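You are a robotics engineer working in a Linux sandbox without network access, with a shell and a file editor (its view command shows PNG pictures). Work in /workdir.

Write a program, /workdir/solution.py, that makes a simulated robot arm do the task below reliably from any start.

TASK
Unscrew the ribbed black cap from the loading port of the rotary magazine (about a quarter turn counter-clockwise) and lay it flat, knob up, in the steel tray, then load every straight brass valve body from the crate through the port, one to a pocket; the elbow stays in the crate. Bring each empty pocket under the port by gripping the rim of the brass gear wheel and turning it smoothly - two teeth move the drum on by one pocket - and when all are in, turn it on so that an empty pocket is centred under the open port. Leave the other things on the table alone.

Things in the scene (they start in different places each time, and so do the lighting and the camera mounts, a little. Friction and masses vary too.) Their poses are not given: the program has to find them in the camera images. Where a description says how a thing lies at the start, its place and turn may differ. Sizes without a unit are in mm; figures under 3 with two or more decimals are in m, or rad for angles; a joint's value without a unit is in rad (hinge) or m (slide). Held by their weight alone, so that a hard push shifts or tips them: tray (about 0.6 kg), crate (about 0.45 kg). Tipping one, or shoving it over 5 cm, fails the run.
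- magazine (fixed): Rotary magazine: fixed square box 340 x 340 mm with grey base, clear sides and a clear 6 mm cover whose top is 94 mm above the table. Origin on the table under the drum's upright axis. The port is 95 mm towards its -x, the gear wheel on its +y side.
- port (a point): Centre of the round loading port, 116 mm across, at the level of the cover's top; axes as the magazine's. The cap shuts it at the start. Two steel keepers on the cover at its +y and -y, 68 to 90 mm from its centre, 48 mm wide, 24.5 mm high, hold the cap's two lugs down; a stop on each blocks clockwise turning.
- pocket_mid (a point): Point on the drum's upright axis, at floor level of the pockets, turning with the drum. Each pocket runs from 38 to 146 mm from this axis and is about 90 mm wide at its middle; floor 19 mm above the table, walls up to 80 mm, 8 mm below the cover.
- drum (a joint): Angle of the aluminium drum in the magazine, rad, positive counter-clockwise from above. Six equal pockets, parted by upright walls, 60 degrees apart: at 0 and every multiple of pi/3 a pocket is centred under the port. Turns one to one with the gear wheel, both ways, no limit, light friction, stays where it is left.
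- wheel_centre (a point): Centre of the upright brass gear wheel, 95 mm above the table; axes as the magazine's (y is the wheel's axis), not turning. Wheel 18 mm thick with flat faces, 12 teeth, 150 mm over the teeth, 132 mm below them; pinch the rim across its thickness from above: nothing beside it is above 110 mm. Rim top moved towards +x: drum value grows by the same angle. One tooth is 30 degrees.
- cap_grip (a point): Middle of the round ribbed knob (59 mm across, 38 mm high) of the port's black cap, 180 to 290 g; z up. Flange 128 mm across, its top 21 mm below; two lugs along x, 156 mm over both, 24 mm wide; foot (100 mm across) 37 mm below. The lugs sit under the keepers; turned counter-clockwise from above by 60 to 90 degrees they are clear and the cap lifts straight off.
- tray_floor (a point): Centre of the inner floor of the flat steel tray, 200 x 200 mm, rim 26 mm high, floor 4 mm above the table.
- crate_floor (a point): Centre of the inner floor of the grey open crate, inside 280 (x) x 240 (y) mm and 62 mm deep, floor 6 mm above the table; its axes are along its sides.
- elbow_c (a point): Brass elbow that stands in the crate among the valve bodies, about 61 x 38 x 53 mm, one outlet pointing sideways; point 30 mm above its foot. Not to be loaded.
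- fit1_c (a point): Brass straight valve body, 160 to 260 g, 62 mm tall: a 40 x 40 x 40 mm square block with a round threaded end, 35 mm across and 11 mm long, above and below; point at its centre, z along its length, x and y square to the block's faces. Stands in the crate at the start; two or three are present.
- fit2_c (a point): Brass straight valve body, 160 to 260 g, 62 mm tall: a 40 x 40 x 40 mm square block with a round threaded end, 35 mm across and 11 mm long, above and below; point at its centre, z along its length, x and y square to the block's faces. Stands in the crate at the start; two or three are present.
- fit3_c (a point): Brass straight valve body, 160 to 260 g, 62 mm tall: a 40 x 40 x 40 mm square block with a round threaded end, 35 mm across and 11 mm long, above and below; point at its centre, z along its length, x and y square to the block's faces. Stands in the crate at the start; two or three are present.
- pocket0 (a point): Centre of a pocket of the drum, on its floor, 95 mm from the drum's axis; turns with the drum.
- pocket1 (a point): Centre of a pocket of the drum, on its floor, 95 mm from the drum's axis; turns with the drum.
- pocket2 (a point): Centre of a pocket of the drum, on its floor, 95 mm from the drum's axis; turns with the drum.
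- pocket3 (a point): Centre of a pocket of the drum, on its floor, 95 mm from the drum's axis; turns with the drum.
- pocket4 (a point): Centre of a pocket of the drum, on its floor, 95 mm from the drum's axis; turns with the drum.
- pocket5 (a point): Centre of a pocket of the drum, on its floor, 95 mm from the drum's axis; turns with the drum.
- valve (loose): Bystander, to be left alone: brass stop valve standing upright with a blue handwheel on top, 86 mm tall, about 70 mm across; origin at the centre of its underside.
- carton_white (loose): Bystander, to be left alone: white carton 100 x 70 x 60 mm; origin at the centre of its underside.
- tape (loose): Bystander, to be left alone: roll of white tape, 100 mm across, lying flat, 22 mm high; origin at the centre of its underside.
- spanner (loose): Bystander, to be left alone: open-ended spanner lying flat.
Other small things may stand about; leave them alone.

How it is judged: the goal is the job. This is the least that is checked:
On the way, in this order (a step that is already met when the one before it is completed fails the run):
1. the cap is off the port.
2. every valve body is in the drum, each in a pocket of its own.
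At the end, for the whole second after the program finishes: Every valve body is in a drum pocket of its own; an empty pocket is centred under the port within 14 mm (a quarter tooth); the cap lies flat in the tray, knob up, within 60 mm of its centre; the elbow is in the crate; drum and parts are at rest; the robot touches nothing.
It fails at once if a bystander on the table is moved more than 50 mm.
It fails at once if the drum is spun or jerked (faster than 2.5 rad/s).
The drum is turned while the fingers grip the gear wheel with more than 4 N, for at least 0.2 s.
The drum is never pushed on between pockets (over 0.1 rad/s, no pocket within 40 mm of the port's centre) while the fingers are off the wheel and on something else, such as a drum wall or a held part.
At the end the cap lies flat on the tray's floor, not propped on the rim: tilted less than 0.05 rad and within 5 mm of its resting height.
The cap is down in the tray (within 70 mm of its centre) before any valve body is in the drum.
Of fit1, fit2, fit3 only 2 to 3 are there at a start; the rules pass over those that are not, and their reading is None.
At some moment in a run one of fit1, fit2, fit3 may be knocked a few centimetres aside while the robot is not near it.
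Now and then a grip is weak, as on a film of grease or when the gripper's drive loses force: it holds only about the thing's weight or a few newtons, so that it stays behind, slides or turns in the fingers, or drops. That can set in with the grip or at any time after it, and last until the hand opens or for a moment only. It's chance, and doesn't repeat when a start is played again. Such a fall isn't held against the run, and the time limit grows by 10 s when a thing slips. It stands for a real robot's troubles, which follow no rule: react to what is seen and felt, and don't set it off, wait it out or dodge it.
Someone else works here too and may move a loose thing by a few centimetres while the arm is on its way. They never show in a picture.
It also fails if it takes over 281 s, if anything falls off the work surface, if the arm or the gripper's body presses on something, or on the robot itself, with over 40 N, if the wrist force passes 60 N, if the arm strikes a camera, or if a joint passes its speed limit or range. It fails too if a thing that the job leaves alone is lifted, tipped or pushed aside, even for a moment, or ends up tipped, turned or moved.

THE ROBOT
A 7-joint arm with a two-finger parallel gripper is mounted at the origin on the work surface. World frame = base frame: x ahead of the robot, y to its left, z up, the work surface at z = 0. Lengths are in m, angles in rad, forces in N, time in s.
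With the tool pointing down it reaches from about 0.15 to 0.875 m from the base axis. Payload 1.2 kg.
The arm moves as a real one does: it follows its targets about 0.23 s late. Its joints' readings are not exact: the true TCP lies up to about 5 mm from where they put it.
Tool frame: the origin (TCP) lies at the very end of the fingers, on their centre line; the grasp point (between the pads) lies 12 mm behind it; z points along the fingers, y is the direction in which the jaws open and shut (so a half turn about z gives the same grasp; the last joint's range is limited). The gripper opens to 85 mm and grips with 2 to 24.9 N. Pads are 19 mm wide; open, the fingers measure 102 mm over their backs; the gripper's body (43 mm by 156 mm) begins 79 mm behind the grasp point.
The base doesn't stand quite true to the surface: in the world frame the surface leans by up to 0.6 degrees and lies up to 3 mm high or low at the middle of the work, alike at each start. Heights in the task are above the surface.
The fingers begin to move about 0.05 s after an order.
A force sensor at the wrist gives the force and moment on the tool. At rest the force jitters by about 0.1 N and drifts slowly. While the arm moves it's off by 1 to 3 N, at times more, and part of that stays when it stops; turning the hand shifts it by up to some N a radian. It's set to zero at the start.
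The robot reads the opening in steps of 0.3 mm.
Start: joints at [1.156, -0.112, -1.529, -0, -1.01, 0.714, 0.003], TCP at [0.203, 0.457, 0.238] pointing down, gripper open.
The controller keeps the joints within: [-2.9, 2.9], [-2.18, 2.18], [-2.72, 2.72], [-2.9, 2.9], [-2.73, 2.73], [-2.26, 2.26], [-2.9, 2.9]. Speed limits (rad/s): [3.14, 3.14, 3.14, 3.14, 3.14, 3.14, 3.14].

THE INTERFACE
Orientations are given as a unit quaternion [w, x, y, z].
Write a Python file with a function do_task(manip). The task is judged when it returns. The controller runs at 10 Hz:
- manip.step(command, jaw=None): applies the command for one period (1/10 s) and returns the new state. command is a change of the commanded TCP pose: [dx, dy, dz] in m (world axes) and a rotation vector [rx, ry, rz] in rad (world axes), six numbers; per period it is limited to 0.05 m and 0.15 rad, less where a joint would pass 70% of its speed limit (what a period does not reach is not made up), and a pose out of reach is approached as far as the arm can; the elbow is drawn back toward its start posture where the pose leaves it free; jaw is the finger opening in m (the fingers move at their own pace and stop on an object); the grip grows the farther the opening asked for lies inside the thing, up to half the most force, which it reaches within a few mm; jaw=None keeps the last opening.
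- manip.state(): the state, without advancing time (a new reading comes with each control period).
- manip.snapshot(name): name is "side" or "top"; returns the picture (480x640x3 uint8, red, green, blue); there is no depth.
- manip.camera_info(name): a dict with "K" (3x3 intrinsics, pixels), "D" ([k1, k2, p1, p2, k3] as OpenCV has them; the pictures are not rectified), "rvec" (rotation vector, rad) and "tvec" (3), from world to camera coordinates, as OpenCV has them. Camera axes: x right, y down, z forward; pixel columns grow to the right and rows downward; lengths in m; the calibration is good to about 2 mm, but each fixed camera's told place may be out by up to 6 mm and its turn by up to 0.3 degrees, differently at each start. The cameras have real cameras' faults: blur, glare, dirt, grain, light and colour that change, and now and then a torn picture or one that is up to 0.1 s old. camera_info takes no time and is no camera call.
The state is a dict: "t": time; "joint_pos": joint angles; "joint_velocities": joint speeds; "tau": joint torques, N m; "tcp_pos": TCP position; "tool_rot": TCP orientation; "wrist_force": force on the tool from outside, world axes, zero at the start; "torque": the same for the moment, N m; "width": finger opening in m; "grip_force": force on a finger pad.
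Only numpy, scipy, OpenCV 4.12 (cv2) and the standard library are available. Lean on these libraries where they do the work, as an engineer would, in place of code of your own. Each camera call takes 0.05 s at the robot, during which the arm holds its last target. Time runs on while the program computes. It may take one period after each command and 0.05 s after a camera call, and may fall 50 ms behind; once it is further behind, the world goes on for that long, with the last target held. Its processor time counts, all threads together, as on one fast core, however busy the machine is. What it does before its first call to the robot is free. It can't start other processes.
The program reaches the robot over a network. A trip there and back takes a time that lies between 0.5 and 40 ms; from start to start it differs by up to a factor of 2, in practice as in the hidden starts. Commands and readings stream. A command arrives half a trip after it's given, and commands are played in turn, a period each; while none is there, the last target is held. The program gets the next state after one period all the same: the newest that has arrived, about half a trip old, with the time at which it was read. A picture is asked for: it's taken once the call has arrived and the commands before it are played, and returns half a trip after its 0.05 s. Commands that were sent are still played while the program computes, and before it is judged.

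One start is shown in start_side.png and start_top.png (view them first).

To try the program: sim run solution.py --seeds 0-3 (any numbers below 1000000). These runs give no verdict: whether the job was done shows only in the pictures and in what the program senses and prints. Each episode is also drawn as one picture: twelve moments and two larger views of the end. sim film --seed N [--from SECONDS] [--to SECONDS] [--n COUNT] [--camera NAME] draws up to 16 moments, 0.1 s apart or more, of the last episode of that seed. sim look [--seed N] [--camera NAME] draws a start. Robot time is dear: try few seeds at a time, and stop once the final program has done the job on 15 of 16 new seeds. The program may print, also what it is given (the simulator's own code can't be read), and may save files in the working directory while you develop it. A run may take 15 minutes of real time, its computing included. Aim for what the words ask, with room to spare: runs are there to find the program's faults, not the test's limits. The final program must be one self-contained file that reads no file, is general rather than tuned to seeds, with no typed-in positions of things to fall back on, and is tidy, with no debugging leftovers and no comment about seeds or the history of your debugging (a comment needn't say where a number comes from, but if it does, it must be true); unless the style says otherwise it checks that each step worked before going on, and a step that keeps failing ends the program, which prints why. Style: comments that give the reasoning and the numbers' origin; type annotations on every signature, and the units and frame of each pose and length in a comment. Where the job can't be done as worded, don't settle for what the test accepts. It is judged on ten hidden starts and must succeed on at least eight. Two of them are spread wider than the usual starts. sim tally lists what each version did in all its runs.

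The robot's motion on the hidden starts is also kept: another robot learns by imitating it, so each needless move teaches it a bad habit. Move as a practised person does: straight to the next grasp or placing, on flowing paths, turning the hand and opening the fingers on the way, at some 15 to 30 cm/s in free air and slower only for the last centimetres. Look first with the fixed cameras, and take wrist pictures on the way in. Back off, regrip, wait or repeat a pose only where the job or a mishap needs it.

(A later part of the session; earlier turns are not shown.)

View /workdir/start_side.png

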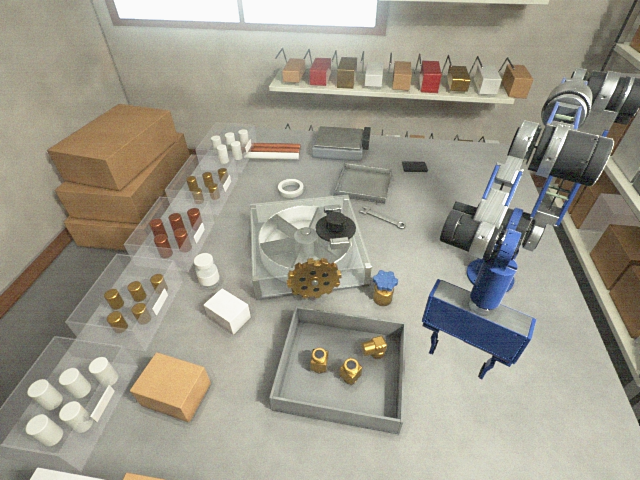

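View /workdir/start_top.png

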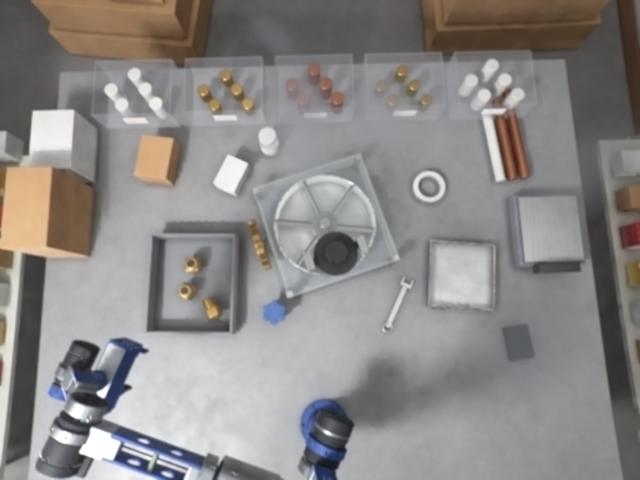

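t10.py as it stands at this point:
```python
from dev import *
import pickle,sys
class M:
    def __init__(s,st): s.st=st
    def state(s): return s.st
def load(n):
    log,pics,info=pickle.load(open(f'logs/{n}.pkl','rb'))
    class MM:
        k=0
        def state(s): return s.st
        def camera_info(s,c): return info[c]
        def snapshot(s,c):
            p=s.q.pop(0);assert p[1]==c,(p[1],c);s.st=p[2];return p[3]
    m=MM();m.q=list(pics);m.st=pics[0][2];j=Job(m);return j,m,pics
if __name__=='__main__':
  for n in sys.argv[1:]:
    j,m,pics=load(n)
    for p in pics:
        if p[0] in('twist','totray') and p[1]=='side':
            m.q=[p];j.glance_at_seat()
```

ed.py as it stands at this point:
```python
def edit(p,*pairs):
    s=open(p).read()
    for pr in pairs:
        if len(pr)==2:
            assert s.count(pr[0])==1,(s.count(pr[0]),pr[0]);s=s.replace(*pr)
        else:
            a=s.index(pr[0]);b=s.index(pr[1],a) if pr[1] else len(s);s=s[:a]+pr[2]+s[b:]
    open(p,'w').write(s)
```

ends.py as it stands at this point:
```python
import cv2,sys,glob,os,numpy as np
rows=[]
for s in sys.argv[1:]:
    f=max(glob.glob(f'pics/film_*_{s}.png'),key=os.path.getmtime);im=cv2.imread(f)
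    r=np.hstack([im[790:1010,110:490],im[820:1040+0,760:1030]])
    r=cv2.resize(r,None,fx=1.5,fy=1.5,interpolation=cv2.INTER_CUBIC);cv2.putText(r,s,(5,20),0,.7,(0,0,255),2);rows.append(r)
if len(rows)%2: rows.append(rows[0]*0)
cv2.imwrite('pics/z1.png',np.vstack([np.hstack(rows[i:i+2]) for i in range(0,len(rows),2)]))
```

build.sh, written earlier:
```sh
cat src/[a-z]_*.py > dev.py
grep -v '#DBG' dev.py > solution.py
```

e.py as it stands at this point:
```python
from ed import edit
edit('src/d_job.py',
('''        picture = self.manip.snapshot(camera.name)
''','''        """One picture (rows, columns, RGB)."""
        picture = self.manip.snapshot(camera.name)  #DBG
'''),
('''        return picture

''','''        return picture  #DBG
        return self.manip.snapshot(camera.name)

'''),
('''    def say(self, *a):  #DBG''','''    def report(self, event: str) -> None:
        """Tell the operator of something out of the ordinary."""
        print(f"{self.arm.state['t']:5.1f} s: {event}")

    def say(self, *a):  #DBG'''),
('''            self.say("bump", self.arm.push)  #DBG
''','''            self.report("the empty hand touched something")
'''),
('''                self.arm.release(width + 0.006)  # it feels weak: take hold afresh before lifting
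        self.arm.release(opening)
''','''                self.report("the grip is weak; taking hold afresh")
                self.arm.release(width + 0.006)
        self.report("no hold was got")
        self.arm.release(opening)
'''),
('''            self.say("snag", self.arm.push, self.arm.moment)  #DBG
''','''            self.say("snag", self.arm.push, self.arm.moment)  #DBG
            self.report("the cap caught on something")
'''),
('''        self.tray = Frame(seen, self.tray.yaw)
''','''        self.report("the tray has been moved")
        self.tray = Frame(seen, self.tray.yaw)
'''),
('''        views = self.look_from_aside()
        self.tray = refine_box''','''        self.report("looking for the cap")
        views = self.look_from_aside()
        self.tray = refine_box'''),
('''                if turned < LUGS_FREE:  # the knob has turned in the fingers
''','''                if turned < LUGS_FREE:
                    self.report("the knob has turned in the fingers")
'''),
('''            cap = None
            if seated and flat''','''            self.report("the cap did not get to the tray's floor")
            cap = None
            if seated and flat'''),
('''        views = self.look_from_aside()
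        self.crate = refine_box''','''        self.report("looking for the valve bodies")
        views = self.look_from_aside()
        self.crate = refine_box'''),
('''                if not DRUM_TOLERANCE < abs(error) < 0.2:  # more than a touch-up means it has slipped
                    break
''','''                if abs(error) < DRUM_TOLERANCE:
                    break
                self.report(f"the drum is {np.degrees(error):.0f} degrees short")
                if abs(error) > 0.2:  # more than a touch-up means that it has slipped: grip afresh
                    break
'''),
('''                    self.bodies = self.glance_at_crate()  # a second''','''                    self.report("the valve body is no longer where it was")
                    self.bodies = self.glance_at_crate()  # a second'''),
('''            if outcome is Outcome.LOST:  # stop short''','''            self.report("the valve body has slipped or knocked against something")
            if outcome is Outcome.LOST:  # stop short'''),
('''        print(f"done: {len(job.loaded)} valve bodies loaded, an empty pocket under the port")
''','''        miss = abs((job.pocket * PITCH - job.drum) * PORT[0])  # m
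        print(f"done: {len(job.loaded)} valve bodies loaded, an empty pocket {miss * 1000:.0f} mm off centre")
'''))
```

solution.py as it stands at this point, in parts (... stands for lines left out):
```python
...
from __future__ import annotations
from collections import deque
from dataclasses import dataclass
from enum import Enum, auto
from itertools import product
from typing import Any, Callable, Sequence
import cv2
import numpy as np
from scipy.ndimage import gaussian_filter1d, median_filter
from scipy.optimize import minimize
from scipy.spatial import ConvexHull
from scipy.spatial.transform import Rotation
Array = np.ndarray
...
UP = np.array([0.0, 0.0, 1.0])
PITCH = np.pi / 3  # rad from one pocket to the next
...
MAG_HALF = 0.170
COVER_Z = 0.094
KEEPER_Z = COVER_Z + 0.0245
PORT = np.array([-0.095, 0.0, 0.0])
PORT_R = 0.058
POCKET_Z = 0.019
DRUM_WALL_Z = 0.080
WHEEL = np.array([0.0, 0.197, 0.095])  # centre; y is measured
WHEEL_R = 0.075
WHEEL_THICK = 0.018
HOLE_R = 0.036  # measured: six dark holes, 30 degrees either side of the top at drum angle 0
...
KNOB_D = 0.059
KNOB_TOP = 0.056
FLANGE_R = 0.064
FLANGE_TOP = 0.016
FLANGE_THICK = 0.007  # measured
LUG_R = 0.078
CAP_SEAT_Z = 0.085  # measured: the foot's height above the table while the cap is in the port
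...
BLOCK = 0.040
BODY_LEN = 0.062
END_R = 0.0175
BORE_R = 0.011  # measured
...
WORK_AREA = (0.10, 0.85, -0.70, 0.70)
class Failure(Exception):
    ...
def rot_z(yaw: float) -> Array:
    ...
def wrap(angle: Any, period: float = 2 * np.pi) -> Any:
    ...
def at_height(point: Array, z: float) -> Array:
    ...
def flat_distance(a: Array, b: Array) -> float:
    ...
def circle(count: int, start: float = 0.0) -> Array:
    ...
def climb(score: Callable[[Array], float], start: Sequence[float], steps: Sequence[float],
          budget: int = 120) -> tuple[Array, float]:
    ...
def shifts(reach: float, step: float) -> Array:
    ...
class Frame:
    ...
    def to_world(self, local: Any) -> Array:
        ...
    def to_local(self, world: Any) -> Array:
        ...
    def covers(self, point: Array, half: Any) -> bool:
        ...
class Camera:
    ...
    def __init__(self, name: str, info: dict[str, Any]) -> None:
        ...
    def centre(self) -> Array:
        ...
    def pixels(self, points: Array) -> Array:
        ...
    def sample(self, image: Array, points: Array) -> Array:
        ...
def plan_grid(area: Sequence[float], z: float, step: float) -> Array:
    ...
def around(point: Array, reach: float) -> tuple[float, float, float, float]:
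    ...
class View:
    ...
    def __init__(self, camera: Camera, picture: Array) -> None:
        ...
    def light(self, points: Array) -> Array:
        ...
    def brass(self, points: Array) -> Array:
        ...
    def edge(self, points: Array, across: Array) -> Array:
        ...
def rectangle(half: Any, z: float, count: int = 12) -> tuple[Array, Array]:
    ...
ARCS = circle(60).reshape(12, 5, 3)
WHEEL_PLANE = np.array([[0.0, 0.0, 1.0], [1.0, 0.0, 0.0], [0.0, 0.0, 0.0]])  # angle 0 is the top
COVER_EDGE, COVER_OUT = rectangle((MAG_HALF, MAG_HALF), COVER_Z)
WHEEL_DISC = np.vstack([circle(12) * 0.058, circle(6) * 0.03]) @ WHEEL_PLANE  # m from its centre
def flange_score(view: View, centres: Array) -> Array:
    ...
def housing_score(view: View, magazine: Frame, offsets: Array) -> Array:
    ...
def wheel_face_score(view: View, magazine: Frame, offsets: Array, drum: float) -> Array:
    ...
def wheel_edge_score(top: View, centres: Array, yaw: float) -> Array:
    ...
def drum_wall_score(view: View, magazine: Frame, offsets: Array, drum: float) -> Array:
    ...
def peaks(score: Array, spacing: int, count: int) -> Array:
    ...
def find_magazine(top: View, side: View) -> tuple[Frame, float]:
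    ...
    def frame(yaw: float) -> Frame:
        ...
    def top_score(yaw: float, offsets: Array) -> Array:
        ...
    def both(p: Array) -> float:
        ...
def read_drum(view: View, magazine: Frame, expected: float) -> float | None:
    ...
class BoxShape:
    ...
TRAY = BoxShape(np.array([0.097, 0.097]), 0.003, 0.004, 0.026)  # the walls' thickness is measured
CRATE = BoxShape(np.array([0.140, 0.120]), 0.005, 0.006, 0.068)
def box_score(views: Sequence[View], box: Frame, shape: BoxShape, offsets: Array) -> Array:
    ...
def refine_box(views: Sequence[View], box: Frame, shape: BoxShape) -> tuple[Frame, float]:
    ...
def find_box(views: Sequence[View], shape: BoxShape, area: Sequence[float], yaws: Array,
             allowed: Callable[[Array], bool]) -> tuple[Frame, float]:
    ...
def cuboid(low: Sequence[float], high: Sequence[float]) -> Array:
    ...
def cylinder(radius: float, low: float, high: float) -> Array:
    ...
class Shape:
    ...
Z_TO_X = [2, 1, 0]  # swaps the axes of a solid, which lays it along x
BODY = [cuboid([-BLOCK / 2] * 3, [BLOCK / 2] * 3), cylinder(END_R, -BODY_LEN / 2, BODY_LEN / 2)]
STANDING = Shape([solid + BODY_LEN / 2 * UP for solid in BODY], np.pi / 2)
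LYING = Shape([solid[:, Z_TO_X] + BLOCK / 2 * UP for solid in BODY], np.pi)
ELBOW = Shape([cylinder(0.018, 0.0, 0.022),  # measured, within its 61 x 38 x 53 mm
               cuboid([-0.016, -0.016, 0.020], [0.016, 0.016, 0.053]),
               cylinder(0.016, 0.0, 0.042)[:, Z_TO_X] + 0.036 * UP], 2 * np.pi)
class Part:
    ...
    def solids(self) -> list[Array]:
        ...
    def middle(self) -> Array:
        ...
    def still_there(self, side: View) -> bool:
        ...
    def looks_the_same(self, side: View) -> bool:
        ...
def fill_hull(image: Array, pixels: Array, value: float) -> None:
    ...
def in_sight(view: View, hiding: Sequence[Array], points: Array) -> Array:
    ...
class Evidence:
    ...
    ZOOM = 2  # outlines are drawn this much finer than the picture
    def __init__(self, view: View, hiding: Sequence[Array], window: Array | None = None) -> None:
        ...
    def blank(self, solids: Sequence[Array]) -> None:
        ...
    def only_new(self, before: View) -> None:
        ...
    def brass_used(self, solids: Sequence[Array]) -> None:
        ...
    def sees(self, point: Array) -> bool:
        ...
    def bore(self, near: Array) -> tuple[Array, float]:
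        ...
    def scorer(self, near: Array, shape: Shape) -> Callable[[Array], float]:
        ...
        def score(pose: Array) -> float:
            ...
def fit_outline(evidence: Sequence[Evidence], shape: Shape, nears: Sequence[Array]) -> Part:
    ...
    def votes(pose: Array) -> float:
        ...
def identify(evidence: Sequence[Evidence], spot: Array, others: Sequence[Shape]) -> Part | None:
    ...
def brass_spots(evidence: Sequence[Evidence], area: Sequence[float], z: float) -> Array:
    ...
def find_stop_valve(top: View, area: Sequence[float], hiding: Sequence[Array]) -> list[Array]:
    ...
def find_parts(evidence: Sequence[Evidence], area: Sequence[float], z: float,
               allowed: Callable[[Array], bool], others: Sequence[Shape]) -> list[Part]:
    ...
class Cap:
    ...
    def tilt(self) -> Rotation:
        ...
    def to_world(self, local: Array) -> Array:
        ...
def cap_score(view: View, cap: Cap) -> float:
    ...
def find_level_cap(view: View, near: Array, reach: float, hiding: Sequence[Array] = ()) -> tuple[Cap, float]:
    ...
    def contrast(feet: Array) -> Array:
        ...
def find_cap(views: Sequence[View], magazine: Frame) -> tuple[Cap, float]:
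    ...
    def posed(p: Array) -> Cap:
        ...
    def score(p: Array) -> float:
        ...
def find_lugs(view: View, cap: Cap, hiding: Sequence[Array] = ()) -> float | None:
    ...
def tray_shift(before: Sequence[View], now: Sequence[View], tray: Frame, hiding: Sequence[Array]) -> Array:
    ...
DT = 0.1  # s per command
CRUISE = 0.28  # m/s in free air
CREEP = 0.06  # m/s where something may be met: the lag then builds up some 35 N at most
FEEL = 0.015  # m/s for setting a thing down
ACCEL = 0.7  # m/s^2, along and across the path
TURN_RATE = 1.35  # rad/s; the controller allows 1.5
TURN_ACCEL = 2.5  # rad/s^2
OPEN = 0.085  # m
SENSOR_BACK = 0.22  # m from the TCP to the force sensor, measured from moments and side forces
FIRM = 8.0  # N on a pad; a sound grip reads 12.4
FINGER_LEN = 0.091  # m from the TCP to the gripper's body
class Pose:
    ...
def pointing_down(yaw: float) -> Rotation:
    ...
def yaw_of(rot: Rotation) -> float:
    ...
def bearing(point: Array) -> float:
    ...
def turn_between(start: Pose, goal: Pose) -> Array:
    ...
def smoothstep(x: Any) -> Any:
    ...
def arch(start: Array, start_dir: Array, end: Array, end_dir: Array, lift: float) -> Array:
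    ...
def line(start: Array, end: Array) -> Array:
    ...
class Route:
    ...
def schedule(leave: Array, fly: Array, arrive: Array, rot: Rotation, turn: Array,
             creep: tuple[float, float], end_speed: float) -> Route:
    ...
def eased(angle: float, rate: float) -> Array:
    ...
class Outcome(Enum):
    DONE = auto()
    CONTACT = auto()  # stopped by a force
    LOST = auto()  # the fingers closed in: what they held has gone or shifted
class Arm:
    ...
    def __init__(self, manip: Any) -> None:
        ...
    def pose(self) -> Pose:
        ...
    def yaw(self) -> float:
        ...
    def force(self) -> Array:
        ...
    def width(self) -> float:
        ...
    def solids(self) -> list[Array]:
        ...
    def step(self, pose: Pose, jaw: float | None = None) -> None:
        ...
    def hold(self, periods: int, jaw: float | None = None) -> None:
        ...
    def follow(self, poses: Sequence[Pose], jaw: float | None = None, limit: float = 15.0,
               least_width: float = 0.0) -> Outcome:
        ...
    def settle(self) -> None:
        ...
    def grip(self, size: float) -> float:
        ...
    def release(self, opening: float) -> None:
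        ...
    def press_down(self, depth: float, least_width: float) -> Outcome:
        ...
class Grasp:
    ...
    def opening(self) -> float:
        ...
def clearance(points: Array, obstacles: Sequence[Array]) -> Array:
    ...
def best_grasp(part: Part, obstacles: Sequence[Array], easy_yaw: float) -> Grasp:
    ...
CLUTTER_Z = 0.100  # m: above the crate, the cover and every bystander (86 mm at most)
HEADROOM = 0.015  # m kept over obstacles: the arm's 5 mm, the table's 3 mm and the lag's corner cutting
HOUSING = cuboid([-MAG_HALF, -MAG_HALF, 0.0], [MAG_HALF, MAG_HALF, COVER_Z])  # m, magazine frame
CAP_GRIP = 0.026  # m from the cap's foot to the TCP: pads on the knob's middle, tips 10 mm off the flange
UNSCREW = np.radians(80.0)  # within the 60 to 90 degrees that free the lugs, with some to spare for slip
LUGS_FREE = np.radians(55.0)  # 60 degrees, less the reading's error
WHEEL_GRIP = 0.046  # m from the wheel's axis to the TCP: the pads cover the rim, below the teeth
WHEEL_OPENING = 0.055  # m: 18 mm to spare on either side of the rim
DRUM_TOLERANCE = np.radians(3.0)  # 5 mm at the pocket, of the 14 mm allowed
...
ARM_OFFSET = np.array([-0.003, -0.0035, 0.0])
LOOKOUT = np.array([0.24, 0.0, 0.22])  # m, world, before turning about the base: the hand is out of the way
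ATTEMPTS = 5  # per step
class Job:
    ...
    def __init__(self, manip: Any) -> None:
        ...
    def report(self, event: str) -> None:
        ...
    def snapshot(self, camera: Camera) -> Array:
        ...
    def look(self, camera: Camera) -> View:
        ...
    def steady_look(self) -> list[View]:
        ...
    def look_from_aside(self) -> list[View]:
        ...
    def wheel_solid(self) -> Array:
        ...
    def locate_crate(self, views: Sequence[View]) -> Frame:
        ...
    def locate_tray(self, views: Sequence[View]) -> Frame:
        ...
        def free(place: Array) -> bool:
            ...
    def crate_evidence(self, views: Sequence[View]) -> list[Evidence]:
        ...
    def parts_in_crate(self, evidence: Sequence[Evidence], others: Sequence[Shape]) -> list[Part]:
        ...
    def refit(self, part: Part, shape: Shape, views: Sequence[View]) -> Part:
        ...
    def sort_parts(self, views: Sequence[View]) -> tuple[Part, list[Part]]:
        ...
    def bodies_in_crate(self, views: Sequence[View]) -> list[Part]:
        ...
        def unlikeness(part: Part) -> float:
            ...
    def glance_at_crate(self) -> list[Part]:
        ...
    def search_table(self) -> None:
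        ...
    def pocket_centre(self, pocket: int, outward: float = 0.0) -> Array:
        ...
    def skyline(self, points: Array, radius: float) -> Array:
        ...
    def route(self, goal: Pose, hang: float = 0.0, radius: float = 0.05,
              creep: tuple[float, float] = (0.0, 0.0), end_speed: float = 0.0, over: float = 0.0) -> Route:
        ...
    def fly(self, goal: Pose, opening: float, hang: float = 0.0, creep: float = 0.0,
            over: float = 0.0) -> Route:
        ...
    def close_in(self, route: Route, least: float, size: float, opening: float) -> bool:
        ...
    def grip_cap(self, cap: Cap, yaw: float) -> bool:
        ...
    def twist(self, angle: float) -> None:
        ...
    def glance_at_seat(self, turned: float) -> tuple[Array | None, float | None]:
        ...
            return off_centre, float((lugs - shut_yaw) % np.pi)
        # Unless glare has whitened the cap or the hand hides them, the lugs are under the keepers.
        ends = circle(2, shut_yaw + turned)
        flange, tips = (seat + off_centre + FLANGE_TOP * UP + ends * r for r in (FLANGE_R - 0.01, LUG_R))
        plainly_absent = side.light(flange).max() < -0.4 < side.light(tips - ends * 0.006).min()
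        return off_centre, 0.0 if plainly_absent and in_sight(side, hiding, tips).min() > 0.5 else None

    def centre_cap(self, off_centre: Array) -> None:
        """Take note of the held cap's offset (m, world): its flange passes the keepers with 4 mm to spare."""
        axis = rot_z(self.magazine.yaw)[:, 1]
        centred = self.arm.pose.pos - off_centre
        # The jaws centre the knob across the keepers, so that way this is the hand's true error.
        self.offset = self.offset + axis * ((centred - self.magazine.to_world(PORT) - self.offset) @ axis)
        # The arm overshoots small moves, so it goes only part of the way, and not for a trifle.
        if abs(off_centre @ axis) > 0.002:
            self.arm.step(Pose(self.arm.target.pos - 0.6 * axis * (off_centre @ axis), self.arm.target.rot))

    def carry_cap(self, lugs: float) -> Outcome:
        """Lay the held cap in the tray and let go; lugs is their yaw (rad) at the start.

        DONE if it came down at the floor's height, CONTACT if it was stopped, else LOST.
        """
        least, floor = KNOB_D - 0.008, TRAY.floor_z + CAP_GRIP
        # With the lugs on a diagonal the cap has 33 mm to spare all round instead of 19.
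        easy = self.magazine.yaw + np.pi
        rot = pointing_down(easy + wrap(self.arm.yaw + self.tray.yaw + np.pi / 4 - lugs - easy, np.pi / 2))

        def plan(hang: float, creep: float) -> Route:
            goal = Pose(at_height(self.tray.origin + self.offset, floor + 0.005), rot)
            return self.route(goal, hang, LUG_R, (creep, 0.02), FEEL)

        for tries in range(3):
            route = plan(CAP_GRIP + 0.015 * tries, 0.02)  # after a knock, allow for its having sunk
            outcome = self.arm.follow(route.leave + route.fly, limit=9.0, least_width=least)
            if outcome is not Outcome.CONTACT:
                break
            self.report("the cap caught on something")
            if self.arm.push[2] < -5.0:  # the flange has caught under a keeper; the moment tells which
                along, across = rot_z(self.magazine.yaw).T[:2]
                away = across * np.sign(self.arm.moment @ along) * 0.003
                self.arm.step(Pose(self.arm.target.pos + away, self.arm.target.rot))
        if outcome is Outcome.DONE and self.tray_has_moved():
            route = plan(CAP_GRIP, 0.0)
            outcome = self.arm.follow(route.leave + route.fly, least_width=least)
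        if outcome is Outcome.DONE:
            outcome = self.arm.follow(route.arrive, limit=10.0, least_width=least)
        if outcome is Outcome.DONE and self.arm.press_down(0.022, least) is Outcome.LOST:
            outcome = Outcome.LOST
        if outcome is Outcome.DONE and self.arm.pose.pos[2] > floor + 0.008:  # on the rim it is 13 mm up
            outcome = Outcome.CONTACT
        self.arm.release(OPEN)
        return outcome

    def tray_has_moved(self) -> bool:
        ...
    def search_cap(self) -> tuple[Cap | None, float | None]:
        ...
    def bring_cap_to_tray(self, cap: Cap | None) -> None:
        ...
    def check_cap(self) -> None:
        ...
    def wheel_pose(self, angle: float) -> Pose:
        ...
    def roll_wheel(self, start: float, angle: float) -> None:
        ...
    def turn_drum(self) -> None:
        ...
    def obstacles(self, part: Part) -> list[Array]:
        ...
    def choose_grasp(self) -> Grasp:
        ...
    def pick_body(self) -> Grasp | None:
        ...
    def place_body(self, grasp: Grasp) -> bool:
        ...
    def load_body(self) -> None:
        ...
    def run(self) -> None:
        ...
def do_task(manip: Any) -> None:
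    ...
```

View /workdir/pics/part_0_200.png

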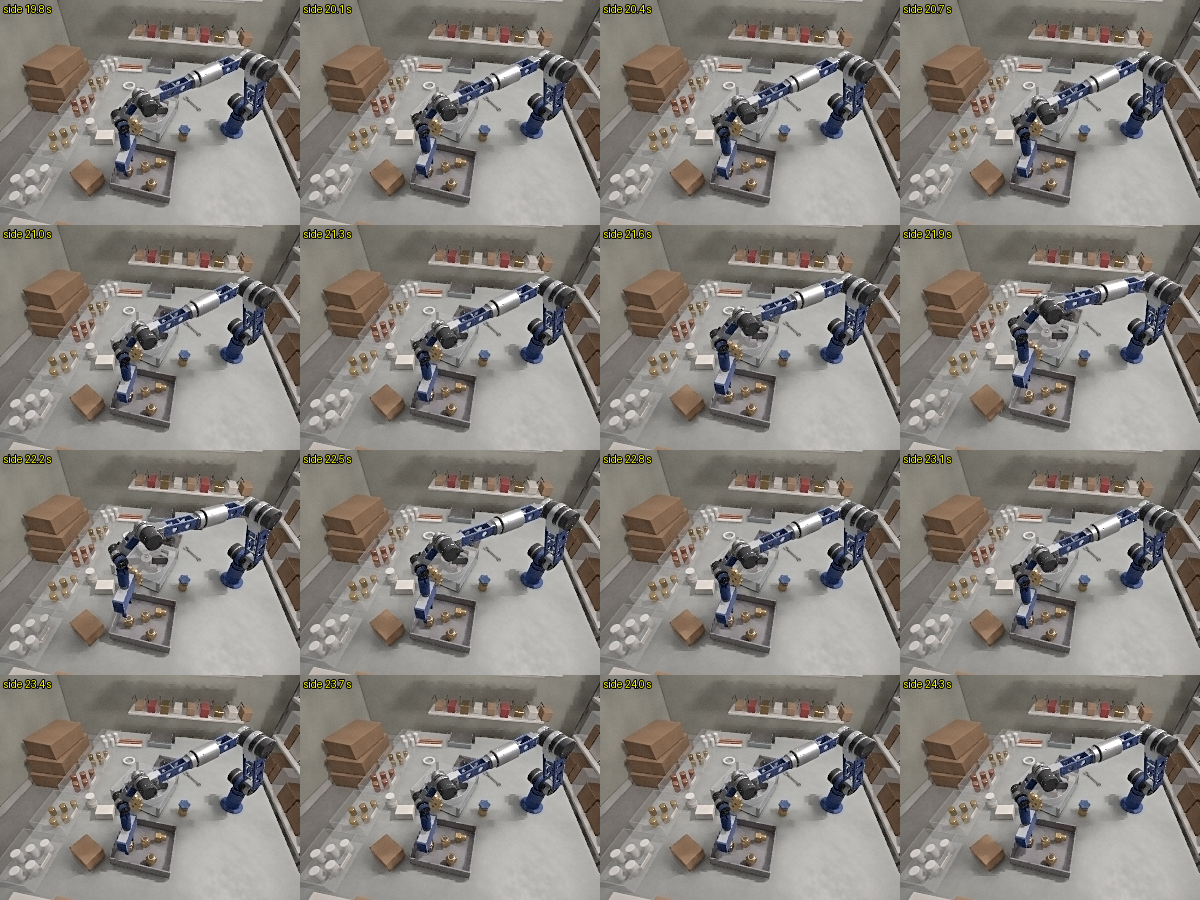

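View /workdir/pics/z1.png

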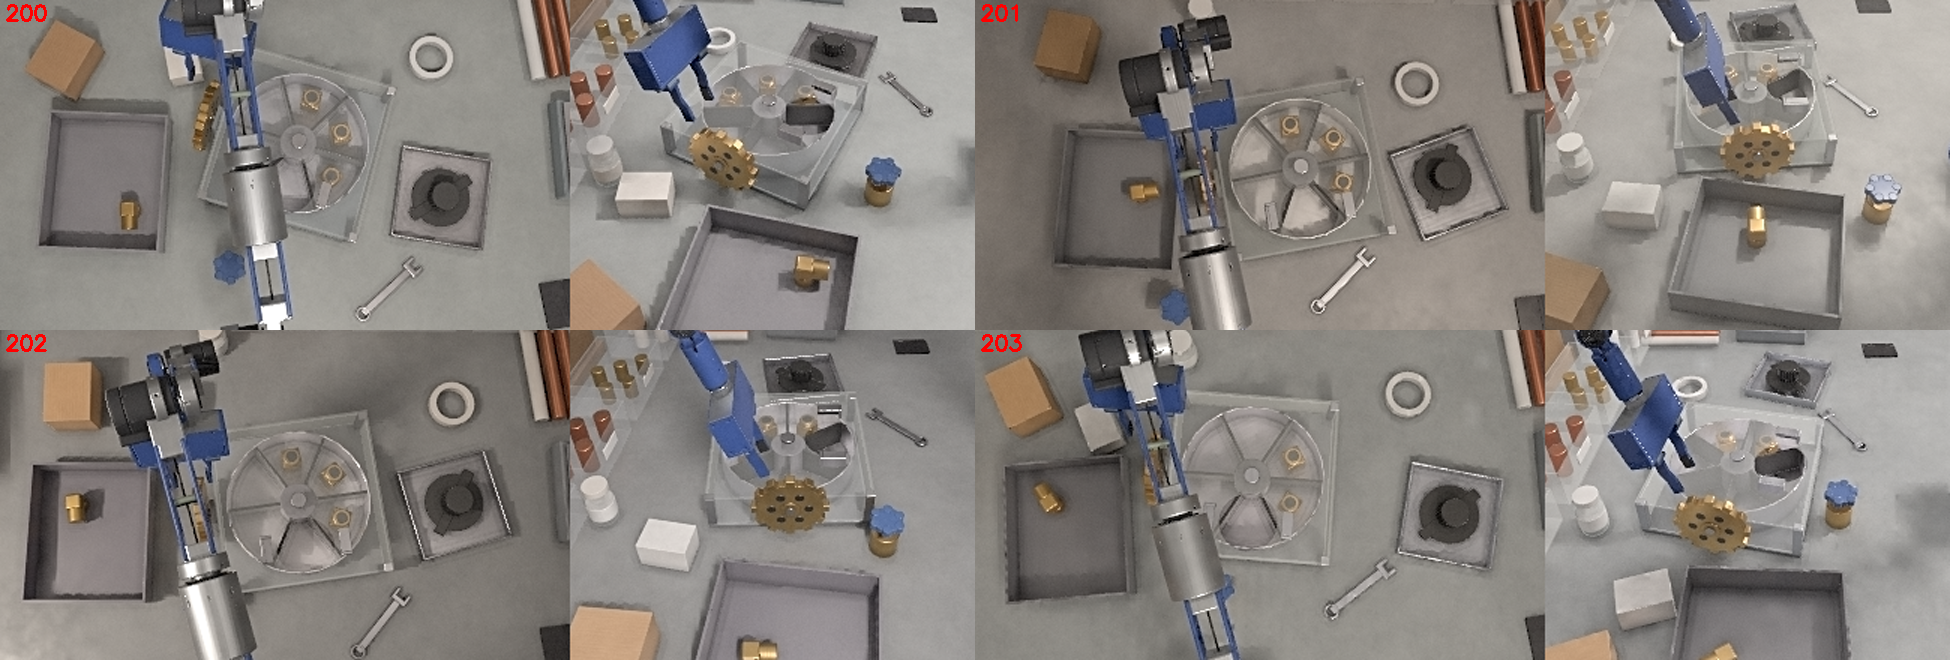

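```bash
cd /workdir && cat > t17.py <<'E'
from t10 import *
import glob,os
Job.say=lambda s,*a:None
for f in sorted(glob.glob('logs/*.pkl'),key=os.path.getmtime):
    n=f[5:-4]
    try: j,m,pics=load(n)
    except Exception as e: print(n,'x');continue
    log=pickle.load(open(f,'rb'))[0];ax=rot_z(j.magazine.yaw)[:,1]
    ks=[i for i,l in enumerate(log) if l[0]=='totray']
    if not ks: continue
    k=ks[0];p=[p for p in pics if p[0]=='twist' and p[1]=='side']
    if not p: continue
    m.q=[p[0]];off,_=j.glance_at_seat(UNSCREW);p0=np.array(p[0][2]['tcp_pos'])
    g=[l for l in log[:k] if l[0]=='tocap'][-1]
    print(n,'yaw %.2f'%j.magazine.yaw,'off %.1f'%(off@ax*1e3 if off is not None else np.nan),'grip %.1f'%((np.array(g[4]['tcp_pos'])-g[1])@ax*1e3),'tgt %.1f'%((log[k][1]-p0)@ax*1e3),' '.join('%.0f:%.1f/%.0f'%((l[4]['tcp_pos'][2]-p0[2])*1e3,(np.array(l[4]['tcp_pos'])-p0)@ax*1e3,l[4]['wrist_force'][2]) for l in log[k:k+8]))
E
python3 t17.py
```

```text
0 x
33ff7 yaw -0.07 off 2.0 grip -1.1 tgt -0.1 -1:-2.3/3 -1:-2.3/1 0:-2.2/-5 10:-1.2/-4 24:0.2/-2 39:4.2/-0 50:4.9/-2 58:-8.5/-2
1757d yaw 0.11 off 6.4 grip 2.0 tgt 2.3 0:0.0/3 0:0.1/-1 2:1.3/-3 10:3.1/-4 20:5.6/-11 35:5.0/0 37:5.2/-1 31:5.6/0
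2f8b6 yaw 0.12 off 4.0 grip 0.2 tgt -4.0 0:-0.2/3 0:0.1/-1 1:0.3/-2 4:-0.6/-3 11:-3.6/-2 21:-5.4/-2 31:-4.5/-2 41:-4.9/-3
21ba5 yaw 0.44 off -5.6 grip 0.6 tgt 5.7 0:1.6/3 0:3.7/-1 1:8.4/-2 3:11.6/-3 10:11.2/-9 15:11.8/-13 23:10.7/-4 29:6.1/-2
bba87 yaw -0.51 off 2.7 grip -0.0 tgt -2.9 0:-0.2/4 0:-0.4/-1 1:-3.5/-2 4:-4.4/-3 10:-4.7/-2 20:-4.0/-3 31:-3.6/-2 41:-3.8/-2
06977 yaw 0.21 off 6.1 grip 0.2 tgt -6.2 0:-3.4/4 0:-4.9/1 1:-5.4/-2 3:-6.2/-2 9:-8.5/-3 19:-8.8/-3 30:-8.3/-2 40:-8.0/-2
4140d yaw 0.12 off -1.3 grip -0.1 tgt 0.7 0:0.1/2 0:0.5/-2 1:2.2/-3 4:3.2/-3 11:2.2/-3 20:1.1/-3 31:1.5/-3 41:0.9/-3
3aa25 yaw 0.30 off -3.9 grip 0.1 tgt -0.5 -0:-0.3/2 0:-0.6/-1 1:0.2/-2 5:1.3/-3 12:0.6/-2 20:-0.3/-2 30:-1.0/-2 41:-2.9/-2
c9c5c yaw -0.39 off 1.3 grip 0.2 tgt -2.8 -0:-1.6/-0 -0:-2.1/-0 2:-2.3/-0 7:-2.4/-0 13:-2.5/-1 21:-2.6/-1 31:-2.7/-0 41:-3.1/-0
97837 yaw 0.02 off 2.2 grip -0.1 tgt -0.9 0:-0.0/2 0:-0.1/-1 1:0.4/-3 4:0.8/-2 12:-0.1/-2 21:-0.2/-2 31:-0.1/-2 41:-1.0/-2
3f037 yaw 0.20 off -5.0 grip -0.0 tgt 4.1 0:0.4/2 0:2.5/-2 1:6.7/-2 5:9.8/-2 12:6.7/-2 21:4.6/-2 31:3.8/-1 40:2.7/-2
62406 yaw 0.34 off 1.7 grip 0.0 tgt 1.9 0:0.1/2 0:1.1/-0 1:4.3/-2 4:6.3/-1 11:5.2/-10 14:5.8/-14 14:5.8/-12 14:5.0/-6
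f5146 yaw 0.34 off 1.5 grip 0.0 tgt 1.9 0:0.1/2 0:1.1/-0 1:4.3/-2 4:6.3/-2 11:5.2/-10 14:5.8/-14 14:5.8/-13 14:5.0/-5
d80cc yaw -0.03 off -0.0 grip -0.1 tgt 1.2 0:0.0/2 0:0.9/-1 1:3.8/-2 5:5.6/-2 12:3.8/-2 22:2.1/-2 32:0.8/-2 40:-0.9/-2
```

```bash
cd /workdir && cat > e.py <<'E'
from ed import edit
edit('src/d_job.py',
('''        # The arm overshoots small moves, so''','''    def carry_cap''','''        # In trial lifts the hand swung 1.4 times the gap to its target, plus 1.5 mm towards +y.
        aim = self.arm.pose.pos - (off_centre + 0.0015 * axis) / 1.4
        target = self.arm.target
        self.arm.step(Pose(target.pos + axis * ((aim - target.pos) @ axis), target.rot))

'''),
('''        """Take note of the held cap's offset (m, world): its flange passes the keepers with 4 mm to spare."""''',
'''        """Take out the held cap's offset (m, world): its flange passes the keepers with 4 mm to spare."""'''))
E
python3 e.py; sh build.sh; grep -n "def centre_cap" -A13 solution.py; time sim run solution.py --seeds 204-207 2>&1 | cut -c1-230; python3 ends.py 204 205 206 207
```

```text
1377:    def centre_cap(self, off_centre: Array) -> None:
1378-        """Take out the held cap's offset (m, world): its flange passes the keepers with 4 mm to spare."""
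1379-        axis = rot_z(self.magazine.yaw)[:, 1]
1380-        centred = self.arm.pose.pos - off_centre
1381-        # The jaws centre the knob across the keepers, so that way this is the hand's true error.
1382-        self.offset = self.offset + axis * ((centred - self.magazine.to_world(PORT) - self.offset) @ axis)
1383-        # In trial lifts the hand swung 1.4 times the gap to its target, plus 1.5 mm towards +y.
1384-        aim = self.arm.pose.pos - (off_centre + 0.0015 * axis) / 1.4
1385-        target = self.arm.target
1386-        self.arm.step(Pose(target.pos + axis * ((aim - target.pos) @ axis), target.rot))
1387-
1388-    def carry_cap(self, lugs: float) -> Outcome:
1389-        """Lay the held cap in the tray and let go; lugs is their yaw (rad) at the start.
1390-
seed 204: ran (61.24 s, 0.56 s of it while the program computed)
  peaks (forces smoothed over 0.04 s; joint_speed as a share of its limit): {'wrist_N': 10.22, 'joint_speed': 0.42}; upsets: ['fit1 knocked at 23.8 s']
  printed:
    done: 3 valve bodies loaded, an empty pocket 5 mm off centre
seed 205: ran (60.27 s, 0.58 s of it while the program computed)
  peaks (forces smoothed over 0.04 s; joint_speed as a share of its limit): {'wrist_N': 8.48, 'joint_speed': 0.43}; upsets: ['tray was moved 21 mm at 9.6 s', 'fit1 knocked at 13.4 s']
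  printed:
     10.2 s: the tray has been moved
    done: 3 valve bodies loaded, an empty pocket 2 mm off centre
seed 206: ran (45.1 s, 0.54 s of it while the program computed)
  peaks (forces smoothed over 0.04 s; joint_speed as a share of its limit): {'wrist_N': 13.81, 'joint_speed': 0.43}; upsets: ['tray was moved 22 mm at 9.2 s']
  printed:
      9.5 s: the tray has been moved
    done: 2 valve bodies loaded, an empty pocket 3 mm off centre
seed 207: ran (59.16 s, 0.52 s of it while the program computed)
  peaks (forces smoothed over 0.04 s; joint_speed as a share of its limit): {'wrist_N': 14.1, 'joint_speed': 0.41}; upsets: ['tray was moved 16 mm at 8.6 s', 'fit2 knocked at 46.0 s']
  printed:
      9.4 s: the tray has been moved
    done: 3 valve bodies loaded, an empty pocket 2 mm off centre
seed 204 drawn, picture: /workdir/pics/film_79_204.png
seed 205 drawn, picture: /workdir/pics/film_79_205.png
seed 206 drawn, picture: /workdir/pics/film_79_206.png
seed 207 drawn, picture: /workdir/pics/film_79_207.png
4 run

real	3m59.326s
user	0m0.070s
sys	0m0.029s
```

View /workdir/pics/z1.png

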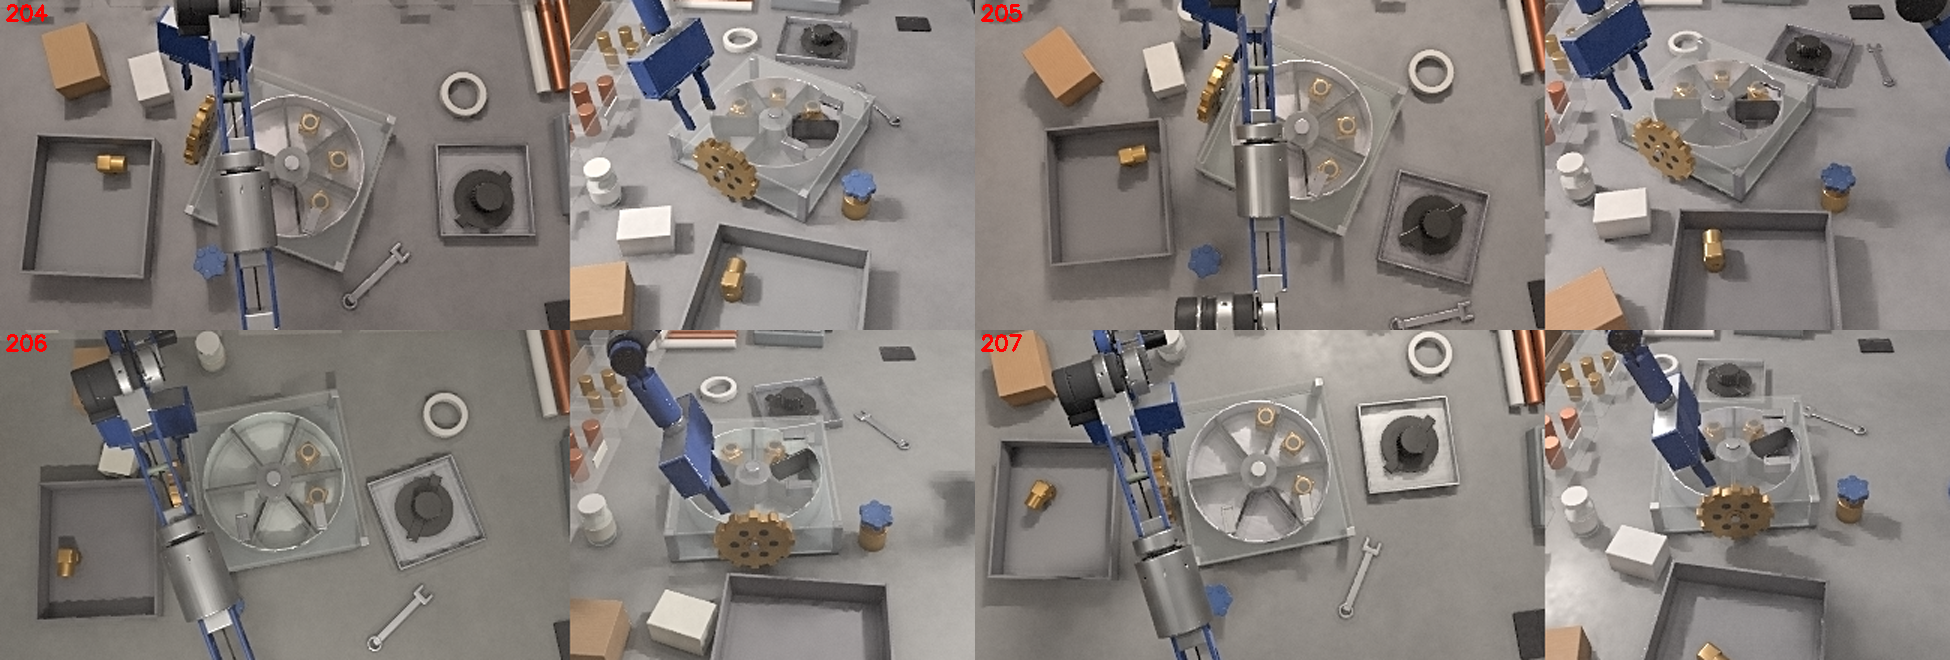

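```bash
cd /workdir && sim run solution.py --seeds 208-211 2>&1 | cut -c1-230; python3 ends.py 208 209 210 211
```

View /workdir/pics/z1.png

```text
seed 208: ran (44.64 s, 0.57 s of it while the program computed)
  peaks (forces smoothed over 0.04 s; joint_speed as a share of its limit): {'wrist_N': 9.91, 'joint_speed': 0.34}; upsets: ['fit1 knocked at 38.4 s']
  printed:
    done: 2 valve bodies loaded, an empty pocket 0 mm off centre
seed 209: ran (61.12 s, 0.57 s of it while the program computed)
  peaks (forces smoothed over 0.04 s; joint_speed as a share of its limit): {'wrist_N': 10.3, 'joint_speed': 0.48}
  printed:
    done: 3 valve bodies loaded, an empty pocket 3 mm off centre
seed 210: ran (45.53 s, 0.58 s of it while the program computed)
  peaks (forces smoothed over 0.04 s; joint_speed as a share of its limit): {'wrist_N': 13.94, 'joint_speed': 0.34}; upsets: ['tray was moved 23 mm at 9.1 s', 'fit1 knocked at 43.2 s']
  printed:
      9.7 s: the tray has been moved
    done: 2 valve bodies loaded, an empty pocket 0 mm off centre
seed 211: ran (47.31 s, 0.53 s of it while the program computed)
  peaks (forces smoothed over 0.04 s; joint_speed as a share of its limit): {'wrist_N': 15.06, 'joint_speed': 0.4}; upsets: ['tray was moved 22 mm at 9.3 s', 'fit3 knocked at 28.1 s']
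  printed:
      9.8 s: the tray has been moved
     31.5 s: the empty hand touched something
    done: 2 valve bodies loaded, an empty pocket 1 mm off centre
seed 208 drawn, picture: /workdir/pics/film_83_208.png
seed 209 drawn, picture: /workdir/pics/film_83_209.png
seed 210 drawn, picture: /workdir/pics/film_83_210.png
seed 211 drawn, picture: /workdir/pics/film_83_211.png
4 run
```

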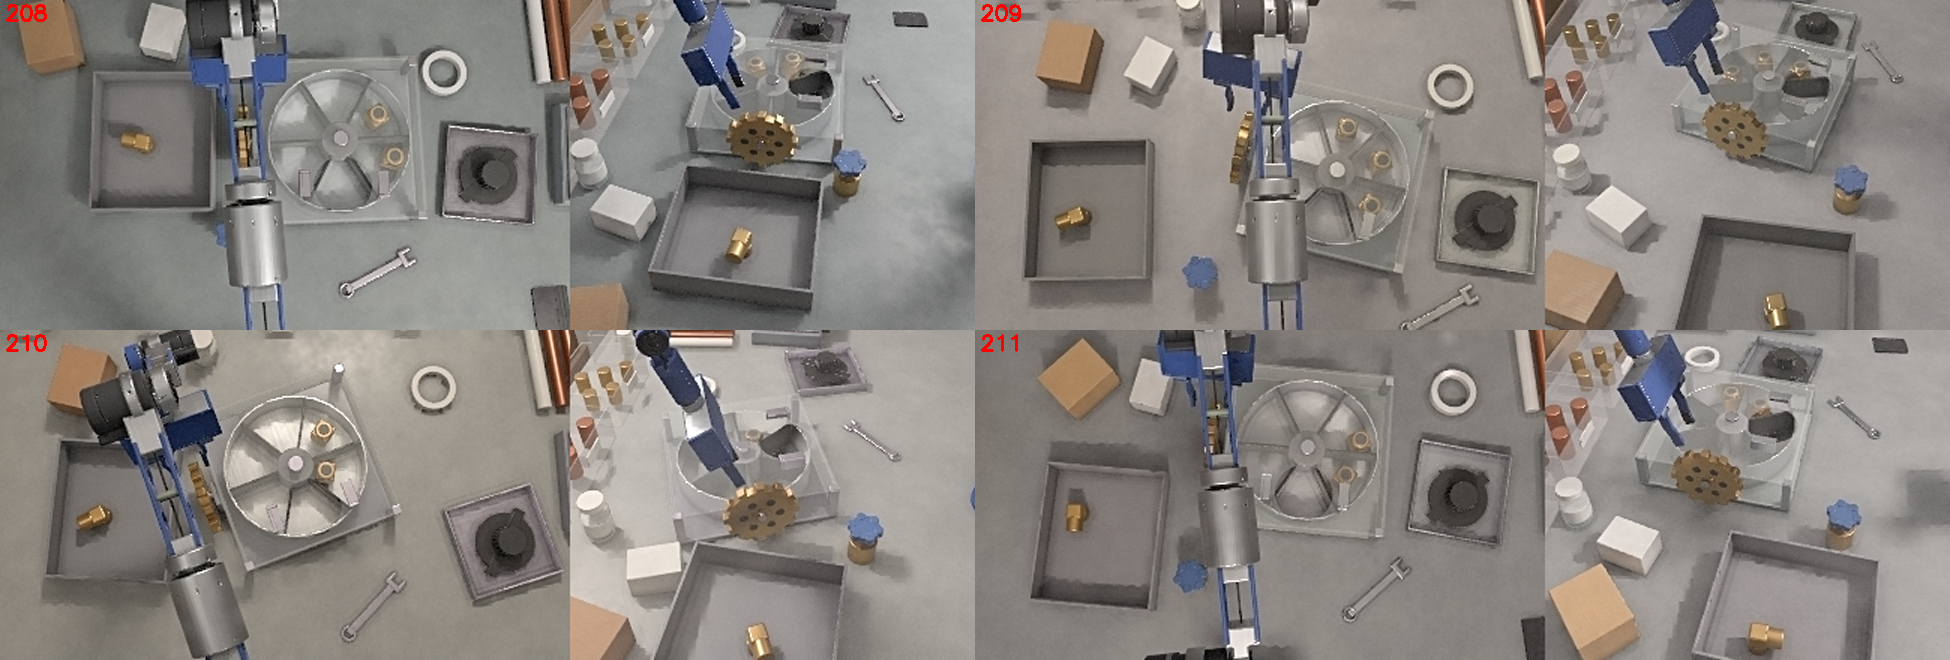

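```bash
cd /workdir && sim film --seed 211 --from 29.6 --to 32.6 --n 16 --camera side && python3 -c "
import cv2,glob,os,numpy as np
f=max(glob.glob('pics/part_*_211.png'),key=os.path.getmtime);im=cv2.imread(f)
t=[np.vstack([im[r*225:r*225+14,c*300:c*300+130],im[r*225+45:r*225+175,c*300+80:c*300+210]]) for r in range(4) for c in range(4)]
cv2.imwrite('pics/z1.png',cv2.resize(np.vstack([np.hstack(t[i:i+6]+[t[0]*0]*(6-len(t[i:i+6]))) for i in (0,6,12)]),None,fx=2.4,fy=2.4,interpolation=cv2.INTER_CUBIC))"
```

View /workdir/pics/z1.png

```text
picture: /workdir/pics/part_1_211.png
```

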